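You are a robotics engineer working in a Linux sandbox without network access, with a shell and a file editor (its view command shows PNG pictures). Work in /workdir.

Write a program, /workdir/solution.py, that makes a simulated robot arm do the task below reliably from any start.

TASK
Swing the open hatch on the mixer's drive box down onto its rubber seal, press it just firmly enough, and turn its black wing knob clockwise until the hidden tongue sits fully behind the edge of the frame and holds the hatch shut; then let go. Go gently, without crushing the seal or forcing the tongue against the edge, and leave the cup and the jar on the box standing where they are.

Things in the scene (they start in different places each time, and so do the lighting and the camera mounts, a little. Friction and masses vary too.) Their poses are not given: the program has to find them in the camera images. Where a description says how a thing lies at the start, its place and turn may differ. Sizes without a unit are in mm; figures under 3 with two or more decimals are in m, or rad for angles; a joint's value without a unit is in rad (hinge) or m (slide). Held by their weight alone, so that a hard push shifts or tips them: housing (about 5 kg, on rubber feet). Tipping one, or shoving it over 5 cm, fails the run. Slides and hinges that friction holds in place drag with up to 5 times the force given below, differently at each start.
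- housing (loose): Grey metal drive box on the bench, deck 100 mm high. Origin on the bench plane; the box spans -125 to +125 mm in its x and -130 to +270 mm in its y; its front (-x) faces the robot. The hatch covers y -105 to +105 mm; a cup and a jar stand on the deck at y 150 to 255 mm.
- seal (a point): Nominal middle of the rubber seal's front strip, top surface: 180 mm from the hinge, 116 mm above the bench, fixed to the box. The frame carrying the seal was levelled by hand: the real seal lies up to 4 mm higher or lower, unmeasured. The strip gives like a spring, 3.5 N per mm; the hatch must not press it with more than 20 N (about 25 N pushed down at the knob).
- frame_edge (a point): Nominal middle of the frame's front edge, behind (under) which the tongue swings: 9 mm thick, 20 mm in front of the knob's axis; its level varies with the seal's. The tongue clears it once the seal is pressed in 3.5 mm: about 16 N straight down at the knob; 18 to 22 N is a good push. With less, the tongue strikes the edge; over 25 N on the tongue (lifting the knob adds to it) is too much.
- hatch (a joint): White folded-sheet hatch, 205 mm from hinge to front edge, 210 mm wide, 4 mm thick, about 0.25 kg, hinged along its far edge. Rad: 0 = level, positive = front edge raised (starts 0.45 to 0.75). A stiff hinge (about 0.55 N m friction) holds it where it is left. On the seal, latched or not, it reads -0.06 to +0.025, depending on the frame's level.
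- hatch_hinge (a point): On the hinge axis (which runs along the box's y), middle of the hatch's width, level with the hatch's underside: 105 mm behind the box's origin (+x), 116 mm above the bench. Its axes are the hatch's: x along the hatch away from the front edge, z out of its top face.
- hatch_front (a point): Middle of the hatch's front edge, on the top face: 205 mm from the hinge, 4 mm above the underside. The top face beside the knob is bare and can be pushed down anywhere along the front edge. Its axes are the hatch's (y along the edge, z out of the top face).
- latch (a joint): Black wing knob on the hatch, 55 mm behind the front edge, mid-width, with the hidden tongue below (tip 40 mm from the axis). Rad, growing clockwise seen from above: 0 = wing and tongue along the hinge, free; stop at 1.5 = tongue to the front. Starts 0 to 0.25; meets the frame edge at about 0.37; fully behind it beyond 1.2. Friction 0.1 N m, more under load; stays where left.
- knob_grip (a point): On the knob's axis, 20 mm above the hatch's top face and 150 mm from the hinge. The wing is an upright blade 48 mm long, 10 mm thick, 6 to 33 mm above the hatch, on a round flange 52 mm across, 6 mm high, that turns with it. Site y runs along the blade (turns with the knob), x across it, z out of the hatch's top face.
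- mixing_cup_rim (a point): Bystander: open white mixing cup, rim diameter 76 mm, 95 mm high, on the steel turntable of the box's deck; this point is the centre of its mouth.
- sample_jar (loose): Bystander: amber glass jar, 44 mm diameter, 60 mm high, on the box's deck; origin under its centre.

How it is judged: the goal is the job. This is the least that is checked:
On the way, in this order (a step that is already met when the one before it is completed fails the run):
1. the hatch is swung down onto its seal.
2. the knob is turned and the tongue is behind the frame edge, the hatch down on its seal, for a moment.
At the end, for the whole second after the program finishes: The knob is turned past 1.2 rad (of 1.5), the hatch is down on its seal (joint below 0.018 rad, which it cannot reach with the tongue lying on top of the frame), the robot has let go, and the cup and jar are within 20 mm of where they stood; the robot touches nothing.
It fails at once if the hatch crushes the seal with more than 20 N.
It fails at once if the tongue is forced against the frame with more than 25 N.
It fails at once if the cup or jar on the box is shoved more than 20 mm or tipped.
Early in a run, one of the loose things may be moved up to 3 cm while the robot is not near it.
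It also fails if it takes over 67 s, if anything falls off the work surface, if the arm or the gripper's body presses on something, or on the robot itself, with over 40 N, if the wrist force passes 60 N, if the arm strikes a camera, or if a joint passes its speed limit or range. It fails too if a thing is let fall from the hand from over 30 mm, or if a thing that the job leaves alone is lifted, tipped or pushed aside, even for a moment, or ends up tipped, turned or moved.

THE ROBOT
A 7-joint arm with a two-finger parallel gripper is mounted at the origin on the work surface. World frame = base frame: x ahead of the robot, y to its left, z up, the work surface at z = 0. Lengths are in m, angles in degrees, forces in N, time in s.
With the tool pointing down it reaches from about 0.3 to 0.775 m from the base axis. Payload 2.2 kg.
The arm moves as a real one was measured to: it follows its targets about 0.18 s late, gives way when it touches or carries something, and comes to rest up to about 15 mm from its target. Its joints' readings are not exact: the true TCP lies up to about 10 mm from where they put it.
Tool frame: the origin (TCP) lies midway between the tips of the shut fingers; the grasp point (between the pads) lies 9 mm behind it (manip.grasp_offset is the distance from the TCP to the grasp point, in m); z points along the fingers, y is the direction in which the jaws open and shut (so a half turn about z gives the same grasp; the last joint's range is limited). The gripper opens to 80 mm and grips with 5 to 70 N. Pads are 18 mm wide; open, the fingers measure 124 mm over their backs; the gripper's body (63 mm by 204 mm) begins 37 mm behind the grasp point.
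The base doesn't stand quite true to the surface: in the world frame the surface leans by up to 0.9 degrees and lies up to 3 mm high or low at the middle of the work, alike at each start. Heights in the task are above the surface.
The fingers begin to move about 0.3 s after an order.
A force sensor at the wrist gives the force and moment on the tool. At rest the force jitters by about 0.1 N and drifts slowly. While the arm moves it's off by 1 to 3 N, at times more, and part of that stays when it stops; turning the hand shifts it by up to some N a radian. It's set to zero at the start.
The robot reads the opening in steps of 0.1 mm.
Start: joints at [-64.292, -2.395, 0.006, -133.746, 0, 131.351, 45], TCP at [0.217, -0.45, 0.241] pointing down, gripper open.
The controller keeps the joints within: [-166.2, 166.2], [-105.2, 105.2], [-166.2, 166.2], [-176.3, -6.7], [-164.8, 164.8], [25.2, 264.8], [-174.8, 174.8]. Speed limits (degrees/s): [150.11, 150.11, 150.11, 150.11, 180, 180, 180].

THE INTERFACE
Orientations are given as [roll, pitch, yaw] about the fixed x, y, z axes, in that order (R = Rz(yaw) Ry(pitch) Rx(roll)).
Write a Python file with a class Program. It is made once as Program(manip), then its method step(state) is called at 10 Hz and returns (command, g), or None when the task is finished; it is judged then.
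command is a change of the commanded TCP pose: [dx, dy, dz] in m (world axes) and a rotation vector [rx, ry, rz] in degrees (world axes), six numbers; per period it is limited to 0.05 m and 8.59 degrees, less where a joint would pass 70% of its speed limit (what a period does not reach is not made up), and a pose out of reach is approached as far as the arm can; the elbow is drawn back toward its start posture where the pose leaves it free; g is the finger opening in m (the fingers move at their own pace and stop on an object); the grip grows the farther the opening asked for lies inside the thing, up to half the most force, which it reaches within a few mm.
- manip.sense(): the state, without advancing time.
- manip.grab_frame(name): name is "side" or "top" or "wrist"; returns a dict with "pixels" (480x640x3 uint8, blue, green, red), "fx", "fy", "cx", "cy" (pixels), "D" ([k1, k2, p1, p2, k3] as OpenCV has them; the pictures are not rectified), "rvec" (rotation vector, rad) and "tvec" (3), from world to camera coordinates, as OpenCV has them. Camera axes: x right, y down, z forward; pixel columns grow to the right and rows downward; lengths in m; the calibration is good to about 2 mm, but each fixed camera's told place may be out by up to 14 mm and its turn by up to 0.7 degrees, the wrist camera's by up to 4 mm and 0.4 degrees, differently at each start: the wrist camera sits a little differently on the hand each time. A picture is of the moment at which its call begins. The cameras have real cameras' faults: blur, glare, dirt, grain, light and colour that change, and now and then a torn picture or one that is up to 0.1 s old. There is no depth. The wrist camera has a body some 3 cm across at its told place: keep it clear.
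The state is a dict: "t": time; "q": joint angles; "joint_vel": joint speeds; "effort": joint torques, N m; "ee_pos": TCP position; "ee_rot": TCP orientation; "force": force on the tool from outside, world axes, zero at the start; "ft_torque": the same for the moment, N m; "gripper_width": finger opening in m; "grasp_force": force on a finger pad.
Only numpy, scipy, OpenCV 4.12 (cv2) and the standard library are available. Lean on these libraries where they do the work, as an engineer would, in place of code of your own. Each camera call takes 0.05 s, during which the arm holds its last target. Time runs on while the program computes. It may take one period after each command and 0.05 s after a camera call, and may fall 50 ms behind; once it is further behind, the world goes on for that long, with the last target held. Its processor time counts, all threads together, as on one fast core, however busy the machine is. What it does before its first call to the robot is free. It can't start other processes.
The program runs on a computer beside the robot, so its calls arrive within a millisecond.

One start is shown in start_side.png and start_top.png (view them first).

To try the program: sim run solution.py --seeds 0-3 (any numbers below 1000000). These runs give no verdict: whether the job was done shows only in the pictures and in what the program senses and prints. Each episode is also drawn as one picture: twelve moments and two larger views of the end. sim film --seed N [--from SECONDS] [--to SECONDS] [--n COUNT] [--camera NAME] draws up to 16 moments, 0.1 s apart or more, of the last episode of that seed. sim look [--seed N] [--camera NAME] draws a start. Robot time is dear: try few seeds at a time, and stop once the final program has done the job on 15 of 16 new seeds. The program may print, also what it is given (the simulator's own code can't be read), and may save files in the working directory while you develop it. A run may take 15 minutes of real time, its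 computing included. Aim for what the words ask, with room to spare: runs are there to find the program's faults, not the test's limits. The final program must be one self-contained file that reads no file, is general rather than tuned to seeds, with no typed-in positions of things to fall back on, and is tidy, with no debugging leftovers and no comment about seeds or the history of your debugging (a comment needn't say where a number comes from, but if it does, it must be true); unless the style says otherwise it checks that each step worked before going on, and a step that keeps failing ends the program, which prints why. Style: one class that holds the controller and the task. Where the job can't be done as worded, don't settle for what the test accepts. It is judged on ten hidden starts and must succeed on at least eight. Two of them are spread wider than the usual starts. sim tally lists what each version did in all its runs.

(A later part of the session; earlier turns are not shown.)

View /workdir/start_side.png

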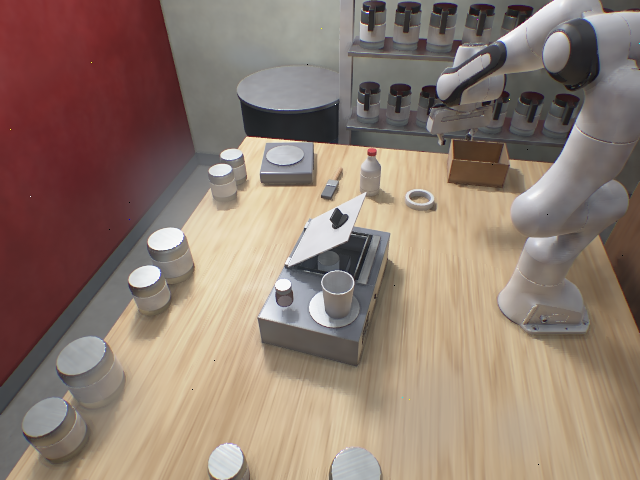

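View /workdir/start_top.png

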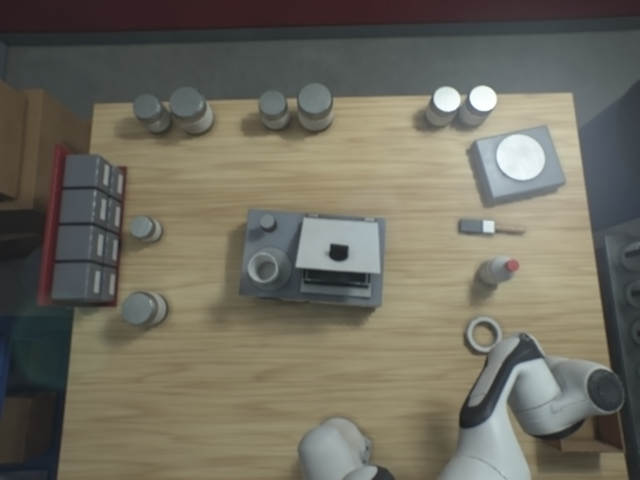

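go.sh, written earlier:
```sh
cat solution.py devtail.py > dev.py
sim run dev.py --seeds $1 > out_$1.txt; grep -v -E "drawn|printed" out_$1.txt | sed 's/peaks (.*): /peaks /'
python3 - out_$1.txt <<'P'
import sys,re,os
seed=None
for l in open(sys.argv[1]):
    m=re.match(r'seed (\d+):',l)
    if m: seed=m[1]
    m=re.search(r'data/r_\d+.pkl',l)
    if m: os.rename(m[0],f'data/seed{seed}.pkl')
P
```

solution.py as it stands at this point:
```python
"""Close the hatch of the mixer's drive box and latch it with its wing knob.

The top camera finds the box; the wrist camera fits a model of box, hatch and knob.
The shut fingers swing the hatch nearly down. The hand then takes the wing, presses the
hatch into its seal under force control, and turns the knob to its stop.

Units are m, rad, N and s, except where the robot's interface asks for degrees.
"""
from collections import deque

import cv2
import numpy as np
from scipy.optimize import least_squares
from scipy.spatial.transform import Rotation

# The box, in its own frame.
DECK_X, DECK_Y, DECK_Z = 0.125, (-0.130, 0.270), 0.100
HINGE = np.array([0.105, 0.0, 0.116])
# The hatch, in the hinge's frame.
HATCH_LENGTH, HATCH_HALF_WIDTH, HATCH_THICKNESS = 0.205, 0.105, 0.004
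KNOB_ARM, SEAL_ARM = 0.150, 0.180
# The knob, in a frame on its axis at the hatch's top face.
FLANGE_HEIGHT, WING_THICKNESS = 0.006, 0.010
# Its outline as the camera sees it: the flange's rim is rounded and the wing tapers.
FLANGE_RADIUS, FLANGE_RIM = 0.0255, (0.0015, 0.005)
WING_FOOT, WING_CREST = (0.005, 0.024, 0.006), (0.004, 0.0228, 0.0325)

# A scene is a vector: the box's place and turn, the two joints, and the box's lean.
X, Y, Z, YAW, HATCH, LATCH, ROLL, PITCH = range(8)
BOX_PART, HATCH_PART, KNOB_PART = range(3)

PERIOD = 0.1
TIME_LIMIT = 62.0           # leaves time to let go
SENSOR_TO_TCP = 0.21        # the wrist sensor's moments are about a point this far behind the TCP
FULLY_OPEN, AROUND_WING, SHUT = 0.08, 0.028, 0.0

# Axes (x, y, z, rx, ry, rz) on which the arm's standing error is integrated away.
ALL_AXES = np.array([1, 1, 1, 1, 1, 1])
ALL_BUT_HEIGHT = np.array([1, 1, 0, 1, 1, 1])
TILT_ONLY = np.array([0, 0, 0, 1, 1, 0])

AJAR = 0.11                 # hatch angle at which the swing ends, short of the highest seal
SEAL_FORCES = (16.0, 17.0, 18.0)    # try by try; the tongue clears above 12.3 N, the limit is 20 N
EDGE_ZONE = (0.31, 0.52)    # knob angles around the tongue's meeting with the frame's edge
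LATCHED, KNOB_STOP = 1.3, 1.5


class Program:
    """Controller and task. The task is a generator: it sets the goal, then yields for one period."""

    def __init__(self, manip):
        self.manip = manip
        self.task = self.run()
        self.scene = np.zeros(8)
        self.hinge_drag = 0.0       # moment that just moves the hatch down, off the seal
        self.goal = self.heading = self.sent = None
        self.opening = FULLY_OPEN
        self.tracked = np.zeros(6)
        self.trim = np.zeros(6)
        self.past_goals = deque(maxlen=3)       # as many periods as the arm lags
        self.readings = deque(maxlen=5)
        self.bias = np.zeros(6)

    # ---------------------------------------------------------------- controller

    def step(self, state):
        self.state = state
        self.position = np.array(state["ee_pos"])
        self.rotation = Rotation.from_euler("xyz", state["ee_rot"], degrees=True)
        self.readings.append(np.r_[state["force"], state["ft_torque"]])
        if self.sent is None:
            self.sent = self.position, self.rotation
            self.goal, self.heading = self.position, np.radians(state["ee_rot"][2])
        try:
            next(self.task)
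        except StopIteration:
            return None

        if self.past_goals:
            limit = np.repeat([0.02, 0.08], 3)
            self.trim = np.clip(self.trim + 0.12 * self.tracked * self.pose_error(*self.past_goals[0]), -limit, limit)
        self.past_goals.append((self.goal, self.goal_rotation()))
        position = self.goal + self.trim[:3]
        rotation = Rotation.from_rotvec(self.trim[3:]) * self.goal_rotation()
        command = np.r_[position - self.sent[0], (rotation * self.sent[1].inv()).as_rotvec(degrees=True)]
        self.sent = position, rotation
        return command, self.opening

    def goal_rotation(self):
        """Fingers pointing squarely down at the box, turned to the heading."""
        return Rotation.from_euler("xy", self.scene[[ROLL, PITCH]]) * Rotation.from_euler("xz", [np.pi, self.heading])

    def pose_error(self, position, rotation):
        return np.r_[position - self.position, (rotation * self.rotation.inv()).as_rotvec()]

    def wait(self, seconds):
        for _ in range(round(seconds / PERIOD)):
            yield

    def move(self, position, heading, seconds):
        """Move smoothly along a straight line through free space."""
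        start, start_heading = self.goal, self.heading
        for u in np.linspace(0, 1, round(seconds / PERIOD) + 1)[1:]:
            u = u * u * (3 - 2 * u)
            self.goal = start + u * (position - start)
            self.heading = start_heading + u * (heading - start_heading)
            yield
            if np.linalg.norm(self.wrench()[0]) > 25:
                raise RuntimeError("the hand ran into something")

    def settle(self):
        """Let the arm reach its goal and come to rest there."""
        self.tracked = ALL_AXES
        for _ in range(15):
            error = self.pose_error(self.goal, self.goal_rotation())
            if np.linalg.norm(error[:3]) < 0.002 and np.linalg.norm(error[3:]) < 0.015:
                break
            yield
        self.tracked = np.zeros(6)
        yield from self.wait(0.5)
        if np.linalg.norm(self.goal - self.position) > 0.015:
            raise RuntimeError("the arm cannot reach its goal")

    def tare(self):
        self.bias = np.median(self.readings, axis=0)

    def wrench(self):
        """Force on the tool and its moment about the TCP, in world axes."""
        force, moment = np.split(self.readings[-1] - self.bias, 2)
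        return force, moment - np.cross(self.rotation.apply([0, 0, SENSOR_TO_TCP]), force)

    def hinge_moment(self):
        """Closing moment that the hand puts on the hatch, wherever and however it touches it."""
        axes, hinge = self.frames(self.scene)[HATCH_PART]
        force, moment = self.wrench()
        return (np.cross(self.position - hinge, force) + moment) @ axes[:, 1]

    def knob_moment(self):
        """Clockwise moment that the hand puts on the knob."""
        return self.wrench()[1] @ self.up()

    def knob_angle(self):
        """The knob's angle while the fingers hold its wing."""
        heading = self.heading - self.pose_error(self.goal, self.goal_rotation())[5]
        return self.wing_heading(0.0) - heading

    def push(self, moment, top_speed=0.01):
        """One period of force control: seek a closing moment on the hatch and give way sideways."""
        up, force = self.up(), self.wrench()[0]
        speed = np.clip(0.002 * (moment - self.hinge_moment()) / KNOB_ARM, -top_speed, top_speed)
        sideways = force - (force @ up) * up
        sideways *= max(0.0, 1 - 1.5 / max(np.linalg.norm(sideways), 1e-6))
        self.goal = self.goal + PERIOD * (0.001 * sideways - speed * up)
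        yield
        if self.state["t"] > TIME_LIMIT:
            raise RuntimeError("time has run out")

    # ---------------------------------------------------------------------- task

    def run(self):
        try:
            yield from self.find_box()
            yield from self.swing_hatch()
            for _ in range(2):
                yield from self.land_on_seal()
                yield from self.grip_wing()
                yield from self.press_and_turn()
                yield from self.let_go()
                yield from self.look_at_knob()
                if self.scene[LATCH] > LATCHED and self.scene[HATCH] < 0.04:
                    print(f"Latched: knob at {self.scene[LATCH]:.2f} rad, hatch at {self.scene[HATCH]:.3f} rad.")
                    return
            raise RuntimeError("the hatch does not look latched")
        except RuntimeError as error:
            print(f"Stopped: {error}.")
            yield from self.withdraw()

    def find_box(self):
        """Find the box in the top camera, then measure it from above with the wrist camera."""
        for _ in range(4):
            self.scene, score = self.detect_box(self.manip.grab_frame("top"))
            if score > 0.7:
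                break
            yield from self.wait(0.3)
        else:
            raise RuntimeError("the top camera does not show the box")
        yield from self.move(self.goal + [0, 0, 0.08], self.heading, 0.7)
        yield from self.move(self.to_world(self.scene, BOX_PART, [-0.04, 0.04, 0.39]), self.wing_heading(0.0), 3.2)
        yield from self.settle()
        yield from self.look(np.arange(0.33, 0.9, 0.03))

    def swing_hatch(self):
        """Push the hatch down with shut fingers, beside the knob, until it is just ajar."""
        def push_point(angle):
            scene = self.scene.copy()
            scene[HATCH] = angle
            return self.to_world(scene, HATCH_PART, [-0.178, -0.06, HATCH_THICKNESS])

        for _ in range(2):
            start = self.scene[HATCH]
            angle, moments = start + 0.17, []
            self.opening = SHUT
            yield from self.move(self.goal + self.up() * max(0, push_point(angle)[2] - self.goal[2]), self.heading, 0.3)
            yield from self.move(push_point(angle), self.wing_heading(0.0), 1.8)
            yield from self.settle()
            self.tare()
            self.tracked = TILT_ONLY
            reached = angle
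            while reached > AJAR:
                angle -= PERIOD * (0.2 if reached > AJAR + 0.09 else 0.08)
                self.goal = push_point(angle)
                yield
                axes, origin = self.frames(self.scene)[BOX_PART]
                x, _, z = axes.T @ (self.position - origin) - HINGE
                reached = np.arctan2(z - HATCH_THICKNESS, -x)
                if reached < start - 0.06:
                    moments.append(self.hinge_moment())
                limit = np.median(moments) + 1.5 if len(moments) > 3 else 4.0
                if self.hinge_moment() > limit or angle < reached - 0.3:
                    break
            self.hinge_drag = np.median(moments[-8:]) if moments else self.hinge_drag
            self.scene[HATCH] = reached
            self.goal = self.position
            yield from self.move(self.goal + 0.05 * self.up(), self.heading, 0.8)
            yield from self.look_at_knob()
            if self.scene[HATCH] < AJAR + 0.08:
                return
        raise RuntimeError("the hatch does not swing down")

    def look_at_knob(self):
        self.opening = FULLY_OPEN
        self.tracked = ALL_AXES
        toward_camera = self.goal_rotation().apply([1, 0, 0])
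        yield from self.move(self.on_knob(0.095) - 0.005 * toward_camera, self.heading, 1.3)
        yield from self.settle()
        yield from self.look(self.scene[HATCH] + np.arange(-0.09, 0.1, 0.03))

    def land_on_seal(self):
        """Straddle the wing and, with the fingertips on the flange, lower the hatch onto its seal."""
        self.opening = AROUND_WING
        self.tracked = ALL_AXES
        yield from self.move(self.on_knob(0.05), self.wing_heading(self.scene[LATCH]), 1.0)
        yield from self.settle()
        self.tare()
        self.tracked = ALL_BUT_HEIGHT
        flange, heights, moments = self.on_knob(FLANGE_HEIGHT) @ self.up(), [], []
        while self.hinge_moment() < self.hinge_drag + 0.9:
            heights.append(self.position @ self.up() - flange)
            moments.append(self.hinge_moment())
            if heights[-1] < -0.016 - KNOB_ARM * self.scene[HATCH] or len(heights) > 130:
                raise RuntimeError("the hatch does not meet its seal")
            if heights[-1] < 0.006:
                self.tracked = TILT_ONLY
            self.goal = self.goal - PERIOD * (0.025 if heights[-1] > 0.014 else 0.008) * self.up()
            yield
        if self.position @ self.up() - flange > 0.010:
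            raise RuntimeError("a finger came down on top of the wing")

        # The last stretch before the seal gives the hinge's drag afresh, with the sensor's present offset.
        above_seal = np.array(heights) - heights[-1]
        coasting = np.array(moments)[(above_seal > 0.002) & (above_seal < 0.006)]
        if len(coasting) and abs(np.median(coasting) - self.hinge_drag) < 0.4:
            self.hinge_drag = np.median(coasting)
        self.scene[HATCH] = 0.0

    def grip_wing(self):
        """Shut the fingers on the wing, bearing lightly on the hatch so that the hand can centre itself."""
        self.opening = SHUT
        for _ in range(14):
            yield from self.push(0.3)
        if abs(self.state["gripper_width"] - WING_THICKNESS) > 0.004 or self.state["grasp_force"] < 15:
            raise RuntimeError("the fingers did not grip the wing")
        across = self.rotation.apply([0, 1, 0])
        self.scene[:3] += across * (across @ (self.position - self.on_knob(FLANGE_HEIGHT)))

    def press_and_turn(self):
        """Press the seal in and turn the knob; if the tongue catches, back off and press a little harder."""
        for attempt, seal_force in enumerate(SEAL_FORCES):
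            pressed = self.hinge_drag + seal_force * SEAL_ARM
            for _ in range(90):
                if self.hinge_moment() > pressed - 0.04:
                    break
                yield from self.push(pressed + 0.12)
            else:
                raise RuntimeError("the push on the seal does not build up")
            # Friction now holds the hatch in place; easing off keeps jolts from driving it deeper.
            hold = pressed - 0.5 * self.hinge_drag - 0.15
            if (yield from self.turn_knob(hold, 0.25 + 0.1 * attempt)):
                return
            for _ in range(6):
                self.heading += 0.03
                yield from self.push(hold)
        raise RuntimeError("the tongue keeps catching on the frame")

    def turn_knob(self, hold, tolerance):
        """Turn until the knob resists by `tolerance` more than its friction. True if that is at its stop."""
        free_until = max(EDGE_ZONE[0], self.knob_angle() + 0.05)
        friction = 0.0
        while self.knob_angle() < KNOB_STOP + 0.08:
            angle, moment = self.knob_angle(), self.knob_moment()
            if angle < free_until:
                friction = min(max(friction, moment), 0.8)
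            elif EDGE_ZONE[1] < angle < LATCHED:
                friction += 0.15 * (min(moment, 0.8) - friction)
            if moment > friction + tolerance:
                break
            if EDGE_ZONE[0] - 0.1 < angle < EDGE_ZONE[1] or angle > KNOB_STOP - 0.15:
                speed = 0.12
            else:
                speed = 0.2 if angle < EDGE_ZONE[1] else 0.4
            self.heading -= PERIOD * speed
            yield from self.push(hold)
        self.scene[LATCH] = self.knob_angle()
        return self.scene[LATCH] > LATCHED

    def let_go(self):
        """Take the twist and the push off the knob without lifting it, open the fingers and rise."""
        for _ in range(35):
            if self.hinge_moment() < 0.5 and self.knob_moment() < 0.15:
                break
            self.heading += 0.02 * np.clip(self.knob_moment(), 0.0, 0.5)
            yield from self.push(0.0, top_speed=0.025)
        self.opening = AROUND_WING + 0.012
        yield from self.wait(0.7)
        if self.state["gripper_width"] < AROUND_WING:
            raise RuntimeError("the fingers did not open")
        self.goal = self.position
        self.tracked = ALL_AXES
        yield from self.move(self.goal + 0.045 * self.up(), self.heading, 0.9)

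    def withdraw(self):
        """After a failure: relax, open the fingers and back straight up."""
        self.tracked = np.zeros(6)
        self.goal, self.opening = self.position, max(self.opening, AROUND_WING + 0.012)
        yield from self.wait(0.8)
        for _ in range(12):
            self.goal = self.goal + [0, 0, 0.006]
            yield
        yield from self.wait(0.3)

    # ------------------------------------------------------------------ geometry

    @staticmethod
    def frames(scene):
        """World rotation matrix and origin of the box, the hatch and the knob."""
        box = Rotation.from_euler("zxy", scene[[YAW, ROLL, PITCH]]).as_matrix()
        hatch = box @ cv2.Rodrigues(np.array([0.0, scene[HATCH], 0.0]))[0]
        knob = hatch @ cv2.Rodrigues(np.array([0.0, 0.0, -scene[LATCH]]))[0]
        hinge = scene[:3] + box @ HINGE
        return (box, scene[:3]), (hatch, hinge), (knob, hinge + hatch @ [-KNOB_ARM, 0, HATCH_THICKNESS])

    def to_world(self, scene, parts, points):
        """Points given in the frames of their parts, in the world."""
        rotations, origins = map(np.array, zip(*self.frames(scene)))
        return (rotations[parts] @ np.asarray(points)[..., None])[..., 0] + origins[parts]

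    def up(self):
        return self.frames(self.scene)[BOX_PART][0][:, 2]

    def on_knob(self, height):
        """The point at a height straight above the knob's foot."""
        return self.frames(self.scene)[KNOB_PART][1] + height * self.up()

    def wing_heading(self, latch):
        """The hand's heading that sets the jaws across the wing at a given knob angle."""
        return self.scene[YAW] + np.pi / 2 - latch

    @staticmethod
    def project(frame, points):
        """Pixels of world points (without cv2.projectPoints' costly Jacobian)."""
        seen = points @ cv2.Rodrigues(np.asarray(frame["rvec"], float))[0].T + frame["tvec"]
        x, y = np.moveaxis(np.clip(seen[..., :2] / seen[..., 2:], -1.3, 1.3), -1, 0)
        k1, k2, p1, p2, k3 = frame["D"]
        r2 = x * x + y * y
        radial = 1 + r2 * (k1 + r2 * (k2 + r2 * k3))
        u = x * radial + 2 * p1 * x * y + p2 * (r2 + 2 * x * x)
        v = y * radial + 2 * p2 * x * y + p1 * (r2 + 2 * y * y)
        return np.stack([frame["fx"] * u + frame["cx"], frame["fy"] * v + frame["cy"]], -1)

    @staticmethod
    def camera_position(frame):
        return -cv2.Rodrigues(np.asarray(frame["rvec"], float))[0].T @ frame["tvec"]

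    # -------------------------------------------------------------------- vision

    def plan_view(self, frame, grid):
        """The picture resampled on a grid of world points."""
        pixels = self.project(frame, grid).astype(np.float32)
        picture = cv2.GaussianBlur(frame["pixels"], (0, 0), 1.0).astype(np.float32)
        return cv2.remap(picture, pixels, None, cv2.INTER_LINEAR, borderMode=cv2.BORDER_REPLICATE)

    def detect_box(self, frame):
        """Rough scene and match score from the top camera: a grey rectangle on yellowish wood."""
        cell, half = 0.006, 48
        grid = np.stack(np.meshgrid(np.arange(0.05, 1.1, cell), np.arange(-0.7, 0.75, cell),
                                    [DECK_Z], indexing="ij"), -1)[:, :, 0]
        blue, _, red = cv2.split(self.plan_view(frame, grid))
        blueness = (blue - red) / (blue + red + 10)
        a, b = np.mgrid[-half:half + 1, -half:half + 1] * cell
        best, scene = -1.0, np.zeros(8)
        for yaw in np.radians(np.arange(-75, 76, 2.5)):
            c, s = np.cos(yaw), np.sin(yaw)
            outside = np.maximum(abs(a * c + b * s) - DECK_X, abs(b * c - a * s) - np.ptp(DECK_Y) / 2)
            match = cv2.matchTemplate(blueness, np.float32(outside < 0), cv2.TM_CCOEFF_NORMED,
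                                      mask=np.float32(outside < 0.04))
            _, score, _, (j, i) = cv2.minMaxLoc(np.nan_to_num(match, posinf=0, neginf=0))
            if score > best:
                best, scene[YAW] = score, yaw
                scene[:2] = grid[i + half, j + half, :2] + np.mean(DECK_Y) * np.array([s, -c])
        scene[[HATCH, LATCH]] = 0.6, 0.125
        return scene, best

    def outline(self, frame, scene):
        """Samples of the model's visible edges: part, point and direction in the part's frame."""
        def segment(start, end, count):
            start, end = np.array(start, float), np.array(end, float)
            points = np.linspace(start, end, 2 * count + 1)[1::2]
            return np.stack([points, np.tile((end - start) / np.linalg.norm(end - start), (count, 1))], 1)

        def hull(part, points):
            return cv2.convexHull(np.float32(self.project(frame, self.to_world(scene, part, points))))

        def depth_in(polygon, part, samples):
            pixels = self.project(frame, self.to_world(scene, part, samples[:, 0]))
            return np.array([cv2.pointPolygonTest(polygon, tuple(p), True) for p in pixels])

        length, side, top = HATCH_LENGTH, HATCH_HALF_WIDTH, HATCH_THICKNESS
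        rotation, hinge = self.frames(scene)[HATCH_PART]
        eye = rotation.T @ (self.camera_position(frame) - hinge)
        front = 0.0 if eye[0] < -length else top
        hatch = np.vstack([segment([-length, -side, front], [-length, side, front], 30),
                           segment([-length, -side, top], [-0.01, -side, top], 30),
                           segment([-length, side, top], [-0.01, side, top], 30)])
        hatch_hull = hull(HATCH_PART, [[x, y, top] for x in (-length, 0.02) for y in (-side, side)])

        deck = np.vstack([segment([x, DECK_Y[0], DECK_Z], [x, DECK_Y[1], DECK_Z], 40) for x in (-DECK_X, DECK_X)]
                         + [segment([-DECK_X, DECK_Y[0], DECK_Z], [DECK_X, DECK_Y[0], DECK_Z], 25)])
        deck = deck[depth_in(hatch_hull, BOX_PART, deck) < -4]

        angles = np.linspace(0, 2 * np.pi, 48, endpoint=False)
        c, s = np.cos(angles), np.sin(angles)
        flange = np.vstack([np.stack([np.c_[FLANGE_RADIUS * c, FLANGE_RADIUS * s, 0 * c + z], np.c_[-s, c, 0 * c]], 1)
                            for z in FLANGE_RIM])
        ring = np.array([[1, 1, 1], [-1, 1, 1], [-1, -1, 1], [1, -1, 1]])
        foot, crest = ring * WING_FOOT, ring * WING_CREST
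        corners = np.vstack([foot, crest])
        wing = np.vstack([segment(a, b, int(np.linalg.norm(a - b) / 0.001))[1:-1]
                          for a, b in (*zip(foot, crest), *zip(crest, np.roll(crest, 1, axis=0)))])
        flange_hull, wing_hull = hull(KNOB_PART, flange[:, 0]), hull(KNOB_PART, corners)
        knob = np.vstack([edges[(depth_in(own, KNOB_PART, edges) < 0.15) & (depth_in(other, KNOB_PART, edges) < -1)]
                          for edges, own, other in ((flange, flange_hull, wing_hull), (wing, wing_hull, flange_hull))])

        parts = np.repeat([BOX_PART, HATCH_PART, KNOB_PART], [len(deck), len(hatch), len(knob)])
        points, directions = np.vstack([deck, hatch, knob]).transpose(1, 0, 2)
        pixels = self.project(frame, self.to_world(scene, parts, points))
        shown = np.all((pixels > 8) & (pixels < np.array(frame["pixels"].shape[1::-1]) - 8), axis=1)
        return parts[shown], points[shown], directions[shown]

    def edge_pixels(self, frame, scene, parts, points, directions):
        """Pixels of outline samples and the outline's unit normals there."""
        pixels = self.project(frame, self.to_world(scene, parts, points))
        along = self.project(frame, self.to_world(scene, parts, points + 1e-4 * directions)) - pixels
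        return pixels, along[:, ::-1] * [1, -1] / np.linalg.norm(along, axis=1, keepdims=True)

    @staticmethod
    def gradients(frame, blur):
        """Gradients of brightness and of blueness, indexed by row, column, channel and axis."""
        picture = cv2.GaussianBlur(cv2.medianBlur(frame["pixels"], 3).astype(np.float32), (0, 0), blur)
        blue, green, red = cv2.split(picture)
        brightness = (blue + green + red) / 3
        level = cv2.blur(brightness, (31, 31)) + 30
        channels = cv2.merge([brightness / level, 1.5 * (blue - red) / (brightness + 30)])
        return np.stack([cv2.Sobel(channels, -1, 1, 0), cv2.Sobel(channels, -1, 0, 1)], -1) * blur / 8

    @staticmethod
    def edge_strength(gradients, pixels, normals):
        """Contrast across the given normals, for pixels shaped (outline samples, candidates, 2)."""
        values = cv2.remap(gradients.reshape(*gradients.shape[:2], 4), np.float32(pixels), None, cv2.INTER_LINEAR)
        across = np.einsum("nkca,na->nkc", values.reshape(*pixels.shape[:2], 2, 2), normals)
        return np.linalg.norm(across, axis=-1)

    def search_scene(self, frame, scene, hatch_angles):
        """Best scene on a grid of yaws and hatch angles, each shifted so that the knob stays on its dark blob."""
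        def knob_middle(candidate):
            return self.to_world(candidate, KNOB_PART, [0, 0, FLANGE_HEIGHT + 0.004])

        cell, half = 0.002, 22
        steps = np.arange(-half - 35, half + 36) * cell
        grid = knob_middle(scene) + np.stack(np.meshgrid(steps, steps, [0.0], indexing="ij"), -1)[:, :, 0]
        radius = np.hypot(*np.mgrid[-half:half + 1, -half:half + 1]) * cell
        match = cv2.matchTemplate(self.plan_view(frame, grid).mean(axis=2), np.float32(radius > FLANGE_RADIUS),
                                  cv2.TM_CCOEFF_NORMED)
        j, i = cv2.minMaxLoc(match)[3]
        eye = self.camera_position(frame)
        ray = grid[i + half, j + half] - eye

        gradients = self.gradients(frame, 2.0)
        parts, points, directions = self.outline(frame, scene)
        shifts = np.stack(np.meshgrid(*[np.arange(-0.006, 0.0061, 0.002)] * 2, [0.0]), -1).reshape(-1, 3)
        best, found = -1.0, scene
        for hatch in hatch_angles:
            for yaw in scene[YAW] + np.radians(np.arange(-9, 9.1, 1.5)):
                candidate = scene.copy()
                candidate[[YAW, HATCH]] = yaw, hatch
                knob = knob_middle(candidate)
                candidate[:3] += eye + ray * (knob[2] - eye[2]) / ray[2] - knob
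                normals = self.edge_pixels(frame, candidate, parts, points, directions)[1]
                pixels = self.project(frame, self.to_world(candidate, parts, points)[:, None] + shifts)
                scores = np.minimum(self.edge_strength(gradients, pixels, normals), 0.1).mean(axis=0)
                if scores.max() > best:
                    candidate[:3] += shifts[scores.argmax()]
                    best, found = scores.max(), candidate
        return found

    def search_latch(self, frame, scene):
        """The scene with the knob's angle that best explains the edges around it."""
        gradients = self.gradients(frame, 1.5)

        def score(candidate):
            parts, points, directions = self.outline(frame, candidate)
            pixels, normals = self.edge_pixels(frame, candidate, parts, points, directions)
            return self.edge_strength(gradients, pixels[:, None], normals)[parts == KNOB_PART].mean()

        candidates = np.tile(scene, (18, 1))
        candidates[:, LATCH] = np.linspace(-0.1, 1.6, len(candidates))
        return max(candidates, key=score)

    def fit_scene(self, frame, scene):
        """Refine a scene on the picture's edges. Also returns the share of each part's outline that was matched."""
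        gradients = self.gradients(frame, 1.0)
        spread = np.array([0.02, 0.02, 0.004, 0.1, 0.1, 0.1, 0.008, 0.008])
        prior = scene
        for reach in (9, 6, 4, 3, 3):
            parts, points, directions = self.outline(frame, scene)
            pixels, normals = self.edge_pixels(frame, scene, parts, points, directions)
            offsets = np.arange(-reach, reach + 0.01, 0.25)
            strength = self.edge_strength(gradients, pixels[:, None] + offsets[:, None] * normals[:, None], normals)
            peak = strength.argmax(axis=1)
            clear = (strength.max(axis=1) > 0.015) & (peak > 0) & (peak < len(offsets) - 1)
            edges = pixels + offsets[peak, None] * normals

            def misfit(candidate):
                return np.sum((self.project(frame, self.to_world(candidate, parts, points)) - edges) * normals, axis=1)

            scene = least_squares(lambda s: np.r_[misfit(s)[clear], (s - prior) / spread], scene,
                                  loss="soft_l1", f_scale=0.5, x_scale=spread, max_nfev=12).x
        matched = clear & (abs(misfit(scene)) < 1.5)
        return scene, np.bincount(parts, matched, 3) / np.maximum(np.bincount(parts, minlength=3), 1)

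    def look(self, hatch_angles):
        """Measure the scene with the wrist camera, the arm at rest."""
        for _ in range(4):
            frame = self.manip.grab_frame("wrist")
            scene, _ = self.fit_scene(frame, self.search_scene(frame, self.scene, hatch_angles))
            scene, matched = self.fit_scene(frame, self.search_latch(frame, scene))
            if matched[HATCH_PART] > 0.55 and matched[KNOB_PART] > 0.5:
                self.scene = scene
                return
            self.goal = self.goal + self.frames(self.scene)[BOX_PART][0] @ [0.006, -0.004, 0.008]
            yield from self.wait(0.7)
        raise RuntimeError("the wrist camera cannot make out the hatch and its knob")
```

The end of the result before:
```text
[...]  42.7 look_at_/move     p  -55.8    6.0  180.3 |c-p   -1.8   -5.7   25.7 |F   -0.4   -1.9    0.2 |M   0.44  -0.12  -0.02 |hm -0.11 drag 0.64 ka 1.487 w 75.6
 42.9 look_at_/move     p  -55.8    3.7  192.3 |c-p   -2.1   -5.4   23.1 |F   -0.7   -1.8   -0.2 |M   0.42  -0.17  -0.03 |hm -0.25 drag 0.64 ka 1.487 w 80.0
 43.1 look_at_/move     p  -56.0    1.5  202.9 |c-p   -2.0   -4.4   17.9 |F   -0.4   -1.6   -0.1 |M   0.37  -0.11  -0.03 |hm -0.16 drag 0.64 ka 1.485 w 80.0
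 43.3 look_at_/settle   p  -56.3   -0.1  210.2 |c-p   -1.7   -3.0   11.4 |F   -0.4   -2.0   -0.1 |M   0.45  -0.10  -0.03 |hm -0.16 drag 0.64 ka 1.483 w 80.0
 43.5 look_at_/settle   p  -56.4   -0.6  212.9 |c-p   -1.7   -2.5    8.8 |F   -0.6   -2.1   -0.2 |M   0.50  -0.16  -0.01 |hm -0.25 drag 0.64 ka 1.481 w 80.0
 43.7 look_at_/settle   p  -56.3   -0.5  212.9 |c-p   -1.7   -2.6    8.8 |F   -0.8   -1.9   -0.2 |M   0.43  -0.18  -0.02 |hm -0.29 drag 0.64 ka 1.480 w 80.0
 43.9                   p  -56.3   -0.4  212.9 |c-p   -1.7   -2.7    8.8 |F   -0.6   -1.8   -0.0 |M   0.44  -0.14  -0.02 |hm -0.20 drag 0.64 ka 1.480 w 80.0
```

```bash
cd /workdir; python3 - <<'E'
s=open('solution.py').read()
def rep(a,b,n=1):
    global s
    assert s.count(a)>=1,a
    s=s.replace(a,b) if n==0 else s.replace(a,b,n)
rep("TIME_LIMIT = 62.0 ","TIME_LIMIT = 63.5 ")
rep('''        self.bias = np.zeros(6)

''','''        self.bias = np.zeros(6)
        self.withdrawing = False

''')
rep('''            next(self.task)
''','''            if state["t"] > TIME_LIMIT and not self.withdrawing:
                self.task.throw(RuntimeError("time has run out"))
            else:
                next(self.task)
''')
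rep('''    def settle(self):
''','''    def settle(self, tolerance):
''')
rep("np.linalg.norm(error[:3]) < 0.002 and np.linalg.norm(error[3:]) < 0.015","np.linalg.norm(error[:3]) < tolerance and np.linalg.norm(error[3:]) < 8 * tolerance")
rep("np.linalg.norm(self.goal - self.position) > 0.015","np.linalg.norm(self.goal - self.position) > tolerance + 0.012")
rep('''3.2)
        yield from self.settle()''','''3.2)
        yield from self.settle(0.01)''')
rep('''1.8)
            yield from self.settle()''','''1.8)
            yield from self.settle(0.004)''')
rep('''1.3)
        yield from self.settle()''','''1.3)
        yield from self.settle(0.004)''')
rep("self.settle()","self.settle(0.002)")
a=s.index("    def push(self"); b=s.index("    # ---------------------------------------------------------------------- task")
s=s[:a]+'''    def push(self, shortfall, top_speed=0.012):
        """One period of force control: make up a shortfall of downward force and give way sideways."""
        up, force = self.up(), self.wrench()[0]
        speed = np.clip(0.0025 * shortfall, -top_speed, top_speed)
        sideways = force - (force @ up) * up
        sideways *= 1 - 1.5 / max(np.linalg.norm(sideways), 1.5)
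        self.goal = self.goal + PERIOD * (0.001 * sideways - speed * up)
        yield

'''+s[b:]
rep('''    def hinge_moment(self):''','''    def down_force(self):
        return self.wrench()[0] @ self.up()

    def hinge_moment(self):''')
rep("len(heights) > 130","len(heights) > 150")
rep('''            self.goal = self.goal - PERIOD * (0.025 if heights[-1] > 0.014 else 0.008) * self.up()
''','''            far_from_moving = heights[-1] > 0.014 or moments[-1] < self.hinge_drag - 1.0
            self.goal = self.goal - PERIOD * (0.025 if far_from_moving else 0.009) * self.up()
''')
rep("self.hinge_drag + 0.9","self.hinge_drag + 0.8")
rep('''        self.opening = SHUT
        for _ in range(14):
            yield from self.push(0.3)
''','''        for self.opening in np.r_[np.linspace(AROUND_WING, SHUT, 11)[1:], [SHUT] * 4]:
            yield from self.push(5.0 - self.down_force())
''')
rep("yield from self.push(pressed + 0.12)","yield from self.push((pressed + 0.12 - self.hinge_moment()) / KNOB_ARM)")
rep('''            # Friction now holds the hatch in place; easing off keeps jolts from driving it deeper.
            hold = pressed - 0.5 * self.hinge_drag - 0.15
''','''            # The hinge's friction now holds the hatch in place; easing off keeps jolts from driving it deeper.
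            # The turn shifts the sensor's sideways offsets, so the downward force alone is held from here on.
            hold = self.down_force() - (0.5 * self.hinge_drag + 0.15) / KNOB_ARM
            for _ in range(4):
                yield from self.push(2 * (hold - self.down_force()))
''')
rep("yield from self.push(hold)","yield from self.push(hold - self.down_force())",0)
rep('''        for _ in range(35):
            if self.hinge_moment() < 0.5 and self.knob_moment() < 0.15:
                break
            self.heading += 0.02 * np.clip(self.knob_moment(), 0.0, 0.5)
            yield from self.push(0.0, top_speed=0.025)
        self.opening = AROUND_WING + 0.012
''','''        for _ in range(45):
            if self.down_force() < 2.0 and self.knob_moment() < 0.15:
                break
            self.heading += 0.02 * np.clip(self.knob_moment(), 0.0, 0.5)
            yield from self.push(-1.5 - self.down_force(), top_speed=0.03)
        self.opening = CLEAR_OF_WING
''')
rep("FULLY_OPEN, AROUND_WING, SHUT = 0.08, 0.028, 0.0","FULLY_OPEN, CLEAR_OF_WING, AROUND_WING, SHUT = 0.08, 0.04, 0.028, 0.0")
rep("max(self.opening, AROUND_WING + 0.012)","max(self.opening, CLEAR_OF_WING)")
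rep('''back straight up."""
''','''back straight up."""
        self.withdrawing = True
''')
open('solution.py','w').write(s)
E
cat > summ.py <<'E'
import pickle,sys,numpy as np
from scipy.spatial.transform import Rotation as Ro
np.set_printoptions(precision=2,suppress=True,linewidth=220)
for n in sys.argv[1:]:
    d=pickle.load(open(f'data/seed{n}.pkl','rb')); L=d['log']; P=d['pics'][1::2]; top=d['top'][1]
    g=lambda t:[l for l in L if l['tag']==t]
    A=lambda ls,k:np.array([l[k] for l in ls])
    print(n,'box',P[0][1][[0,1,3,4,5]],'top-wrist',(top[:2]-P[0][1][:2])*1e3,'%.2f'%d['top'][2],'look2-1',(P[1][1][:3]-P[0][1][:3])*1e3,'th,phi',P[1][1][4:6],'minq',np.min([p[2] for p in P],0),len(P))
    la=g('land_on_');gr=g('grip_win');pr=g('press_an');tu=g('press_an/turn_kno');lg=g('let_go')
    if not tu or not lg: continue
    up=Ro.from_euler('xy',la[0]['scene'][6:]).apply([0,0,1]); Z=lambda ls:A(ls,'ee_pos')@up*1e3
    drag=gr[0]['drag']; z=Z(la+gr[:2]);h=A(la+gr[:2],'hm'); m=(h>drag+.25)&(z<z[-1]+2); knee=np.median(z[m]+(h[m]-drag)*1.7)
    ka=A(tu,'ka');km=A(tu,'km');e=(ka>.33)&(ka<.52)
    print('   drag swing %.2f land %.2f | sealN grip %.1f press %.1f turn(edge) %.1f | depth mm: grip %.1f pressed %.1f edge %.1f max %.1f released %.1f | Fz max %.1f Fside max %.1f | gripshift %.1f | km med %.2f edge max %.2f max %.2f stop %.2f | w max %.1f'%(la[0]['drag'],drag,(A(gr,'hm').max()-drag)/.18,(A(pr,'hm').max()-drag)/.18,(A(tu,'hm')[ka<.52].max()-drag)/.18,knee-Z(gr).min(),knee-Z(tu)[0],knee-Z(tu)[e].max(),knee-Z(tu).min(),knee-Z(lg)[-8],A(pr+tu,'w')[:,2].max(),np.linalg.norm(A(gr+pr+tu,'w')[:,:2],axis=1).max(),np.linalg.norm((gr[-1]['ee_pos']-gr[0]['ee_pos'])[:2])*1e3,np.median(km),km[e].max(),A(tu+lg,'km').max(),ka[-1],A(tu,'gripper_width').max()*1e3))
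E
bash go.sh 0-5; bash go.sh 9-10; python3 summ.py 0 1 2 3 4 5 9 10
```

```text
seed 0: ran (43.87 s, 1.57 s of it while the program computed)
  peaks {'wrist_N': 24.52, 'joint_speed': 0.16}
    Latched: knob at 1.52 rad, hatch at -0.009 rad.
    data/r_1799222890826810.pkl
seed 1: ran (43.55 s, 1.35 s of it while the program computed)
  peaks {'wrist_N': 28.25, 'joint_speed': 0.26}
    Latched: knob at 1.52 rad, hatch at -0.029 rad.
    data/r_1799222887049652.pkl
seed 2: ran (41.89 s, 1.39 s of it while the program computed)
  peaks {'wrist_N': 26.46, 'joint_speed': 0.21}
    Latched: knob at 1.52 rad, hatch at -0.022 rad.
    data/r_1799222884857659.pkl
seed 3: ran (42.87 s, 1.17 s of it while the program computed)
  peaks {'wrist_N': 25.02, 'joint_speed': 0.29}
    Latched: knob at 1.52 rad, hatch at -0.008 rad.
    data/r_1799222885645013.pkl
seed 4: ran (41.41 s, 1.21 s of it while the program computed)
  peaks {'wrist_N': 23.01, 'joint_speed': 0.15}
    Latched: knob at 1.52 rad, hatch at 0.004 rad.
    data/r_1799222923436399.pkl
seed 5: ran (41.46 s, 1.16 s of it while the program computed)
  peaks {'wrist_N': 21.95, 'joint_speed': 0.22}
    Latched: knob at 1.52 rad, hatch at -0.000 rad.
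    data/r_1799222924370037.pkl
6 run
seed 9: ran (41.68 s, 1.27 s of it while the program computed)
  peaks {'wrist_N': 22.99, 'joint_speed': 0.32}
    Latched: knob at 1.51 rad, hatch at 0.004 rad.
    data/r_1799222970035947.pkl
seed 10: ran (41.35 s, 1.65 s of it while the program computed)
  peaks {'wrist_N': 25.55, 'joint_speed': 0.18}
    Latched: knob at 1.52 rad, hatch at -0.003 rad.
    data/r_1799222969220756.pkl
2 run
0 box [ 0.59 -0.08 -0.43  0.71 -0.01] top-wrist [-3.26 11.24] 0.93 look2-1 [-0.08 -0.29  0.32] th,phi [0.1  0.02] minq [1.   0.9  0.79] 3
   drag swing 0.63 land 0.69 | sealN grip 5.1 press 15.8 turn(edge) 16.1 | depth mm: grip 1.6 pressed 4.3 edge 4.3 max 4.3 released 3.2 | Fz max 24.1 Fside max 6.5 | gripshift 1.9 | km med 0.48 edge max 0.49 max 0.89 stop 1.53 | w max 9.8
1 box [ 0.6  -0.06  0.18  0.55  0.18] top-wrist [-19.82  26.13] 0.94 look2-1 [-0.57  0.99 -1.07] th,phi [0.1  0.19] minq [1.   0.93 0.92] 3
   drag swing 0.76 land 0.76 | sealN grip 5.3 press 16.0 turn(edge) 15.9 | depth mm: grip 1.8 pressed 4.5 edge 4.5 max 4.5 released 3.4 | Fz max 27.7 Fside max 5.9 | gripshift 1.5 | km med 0.29 edge max 0.31 max 0.72 stop 1.51 | w max 9.8
2 box [ 0.57 -0.09 -0.19  0.58  0.16] top-wrist [-1.91 12.43] 0.94 look2-1 [-0.83  0.35  0.04] th,phi [0.09 0.17] minq [1.   0.89 0.91] 3
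   drag swing 0.74 land 0.86 | sealN grip 5.6 press 16.0 turn(edge) 15.8 | depth mm: grip 1.6 pressed 4.3 edge 4.3 max 4.3 released 3.2 | Fz max 25.8 Fside max 7.2 | gripshift 2.4 | km med 0.45 edge max 0.46 max 0.81 stop 1.51 | w max 9.8
3 box [ 0.61 -0.16  0.14  0.57  0.14] top-wrist [-5.8  -1.03] 0.92 look2-1 [-0.13  2.07 -0.58] th,phi [0.11 0.13] minq [1.   0.86 0.84] 3
   drag swing 0.70 land 0.71 | sealN grip 5.0 press 15.9 turn(edge) 16.1 | depth mm: grip 1.5 pressed 4.4 edge 4.3 max 4.4 released 3.2 | Fz max 24.3 Fside max 7.1 | gripshift 0.9 | km med 0.17 edge max 0.18 max 0.60 stop 1.50 | w max 9.8
4 box [ 0.61 -0.11 -0.62  0.58  0.18] top-wrist [-23.04  10.44] 0.93 look2-1 [-0.91  0.77  0.36] th,phi [0.08 0.2 ] minq [0.96 0.84 0.89] 3
   drag swing 0.62 land 0.69 | sealN grip 6.8 press 16.0 turn(edge) 15.8 | depth mm: grip 2.5 pressed 4.7 edge 4.6 max 4.7 released 3.3 | Fz max 22.7 Fside max 8.5 | gripshift 0.7 | km med 0.49 edge max 0.50 max 0.83 stop 1.53 | w max 9.8
5 box [ 0.61  0.1  -0.18  0.58  0.23] top-wrist [-19.28   0.82] 0.93 look2-1 [-0.75  0.85  0.59] th,phi [0.08 0.23] minq [0.96 0.91 0.94] 3
   drag swing 0.60 land 0.59 | sealN grip 7.1 press 16.0 turn(edge) 16.0 | depth mm: grip 2.5 pressed 4.7 edge 4.5 max 4.7 released 3.4 | Fz max 21.7 Fside max 7.8 | gripshift 1.5 | km med 0.29 edge max 0.30 max 0.68 stop 1.51 | w max 9.8
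9 box [ 0.57 -0.18  0.34  0.45  0.2 ] top-wrist [0.67 8.91] 0.93 look2-1 [-0.6   0.91 -0.38] th,phi [0.1 0.2] minq [1.   0.94 0.93] 3
   drag swing 0.74 land 0.73 | sealN grip 8.2 press 15.8 turn(edge) 16.1 | depth mm: grip 2.7 pressed 4.6 edge 4.6 max 4.7 released 3.2 | Fz max 22.4 Fside max 8.8 | gripshift 3.3 | km med 0.12 edge max 0.13 max 0.60 stop 1.51 | w max 9.8
10 box [ 0.55 -0.19 -0.59  0.62  0.17] top-wrist [-12.57  13.92] 0.94 look2-1 [-0.27  0.32  0.05] th,phi [0.08 0.19] minq [1.   0.88 0.92] 3
   drag swing 0.74 land 0.76 | sealN grip 5.8 press 16.0 turn(edge) 16.4 | depth mm: grip 2.0 pressed 4.4 edge 4.4 max 4.4 released 3.1 | Fz max 25.0 Fside max 7.0 | gripshift 1.3 | km med 0.49 edge max 0.51 max 0.87 stop 1.52 | w max 9.8
```

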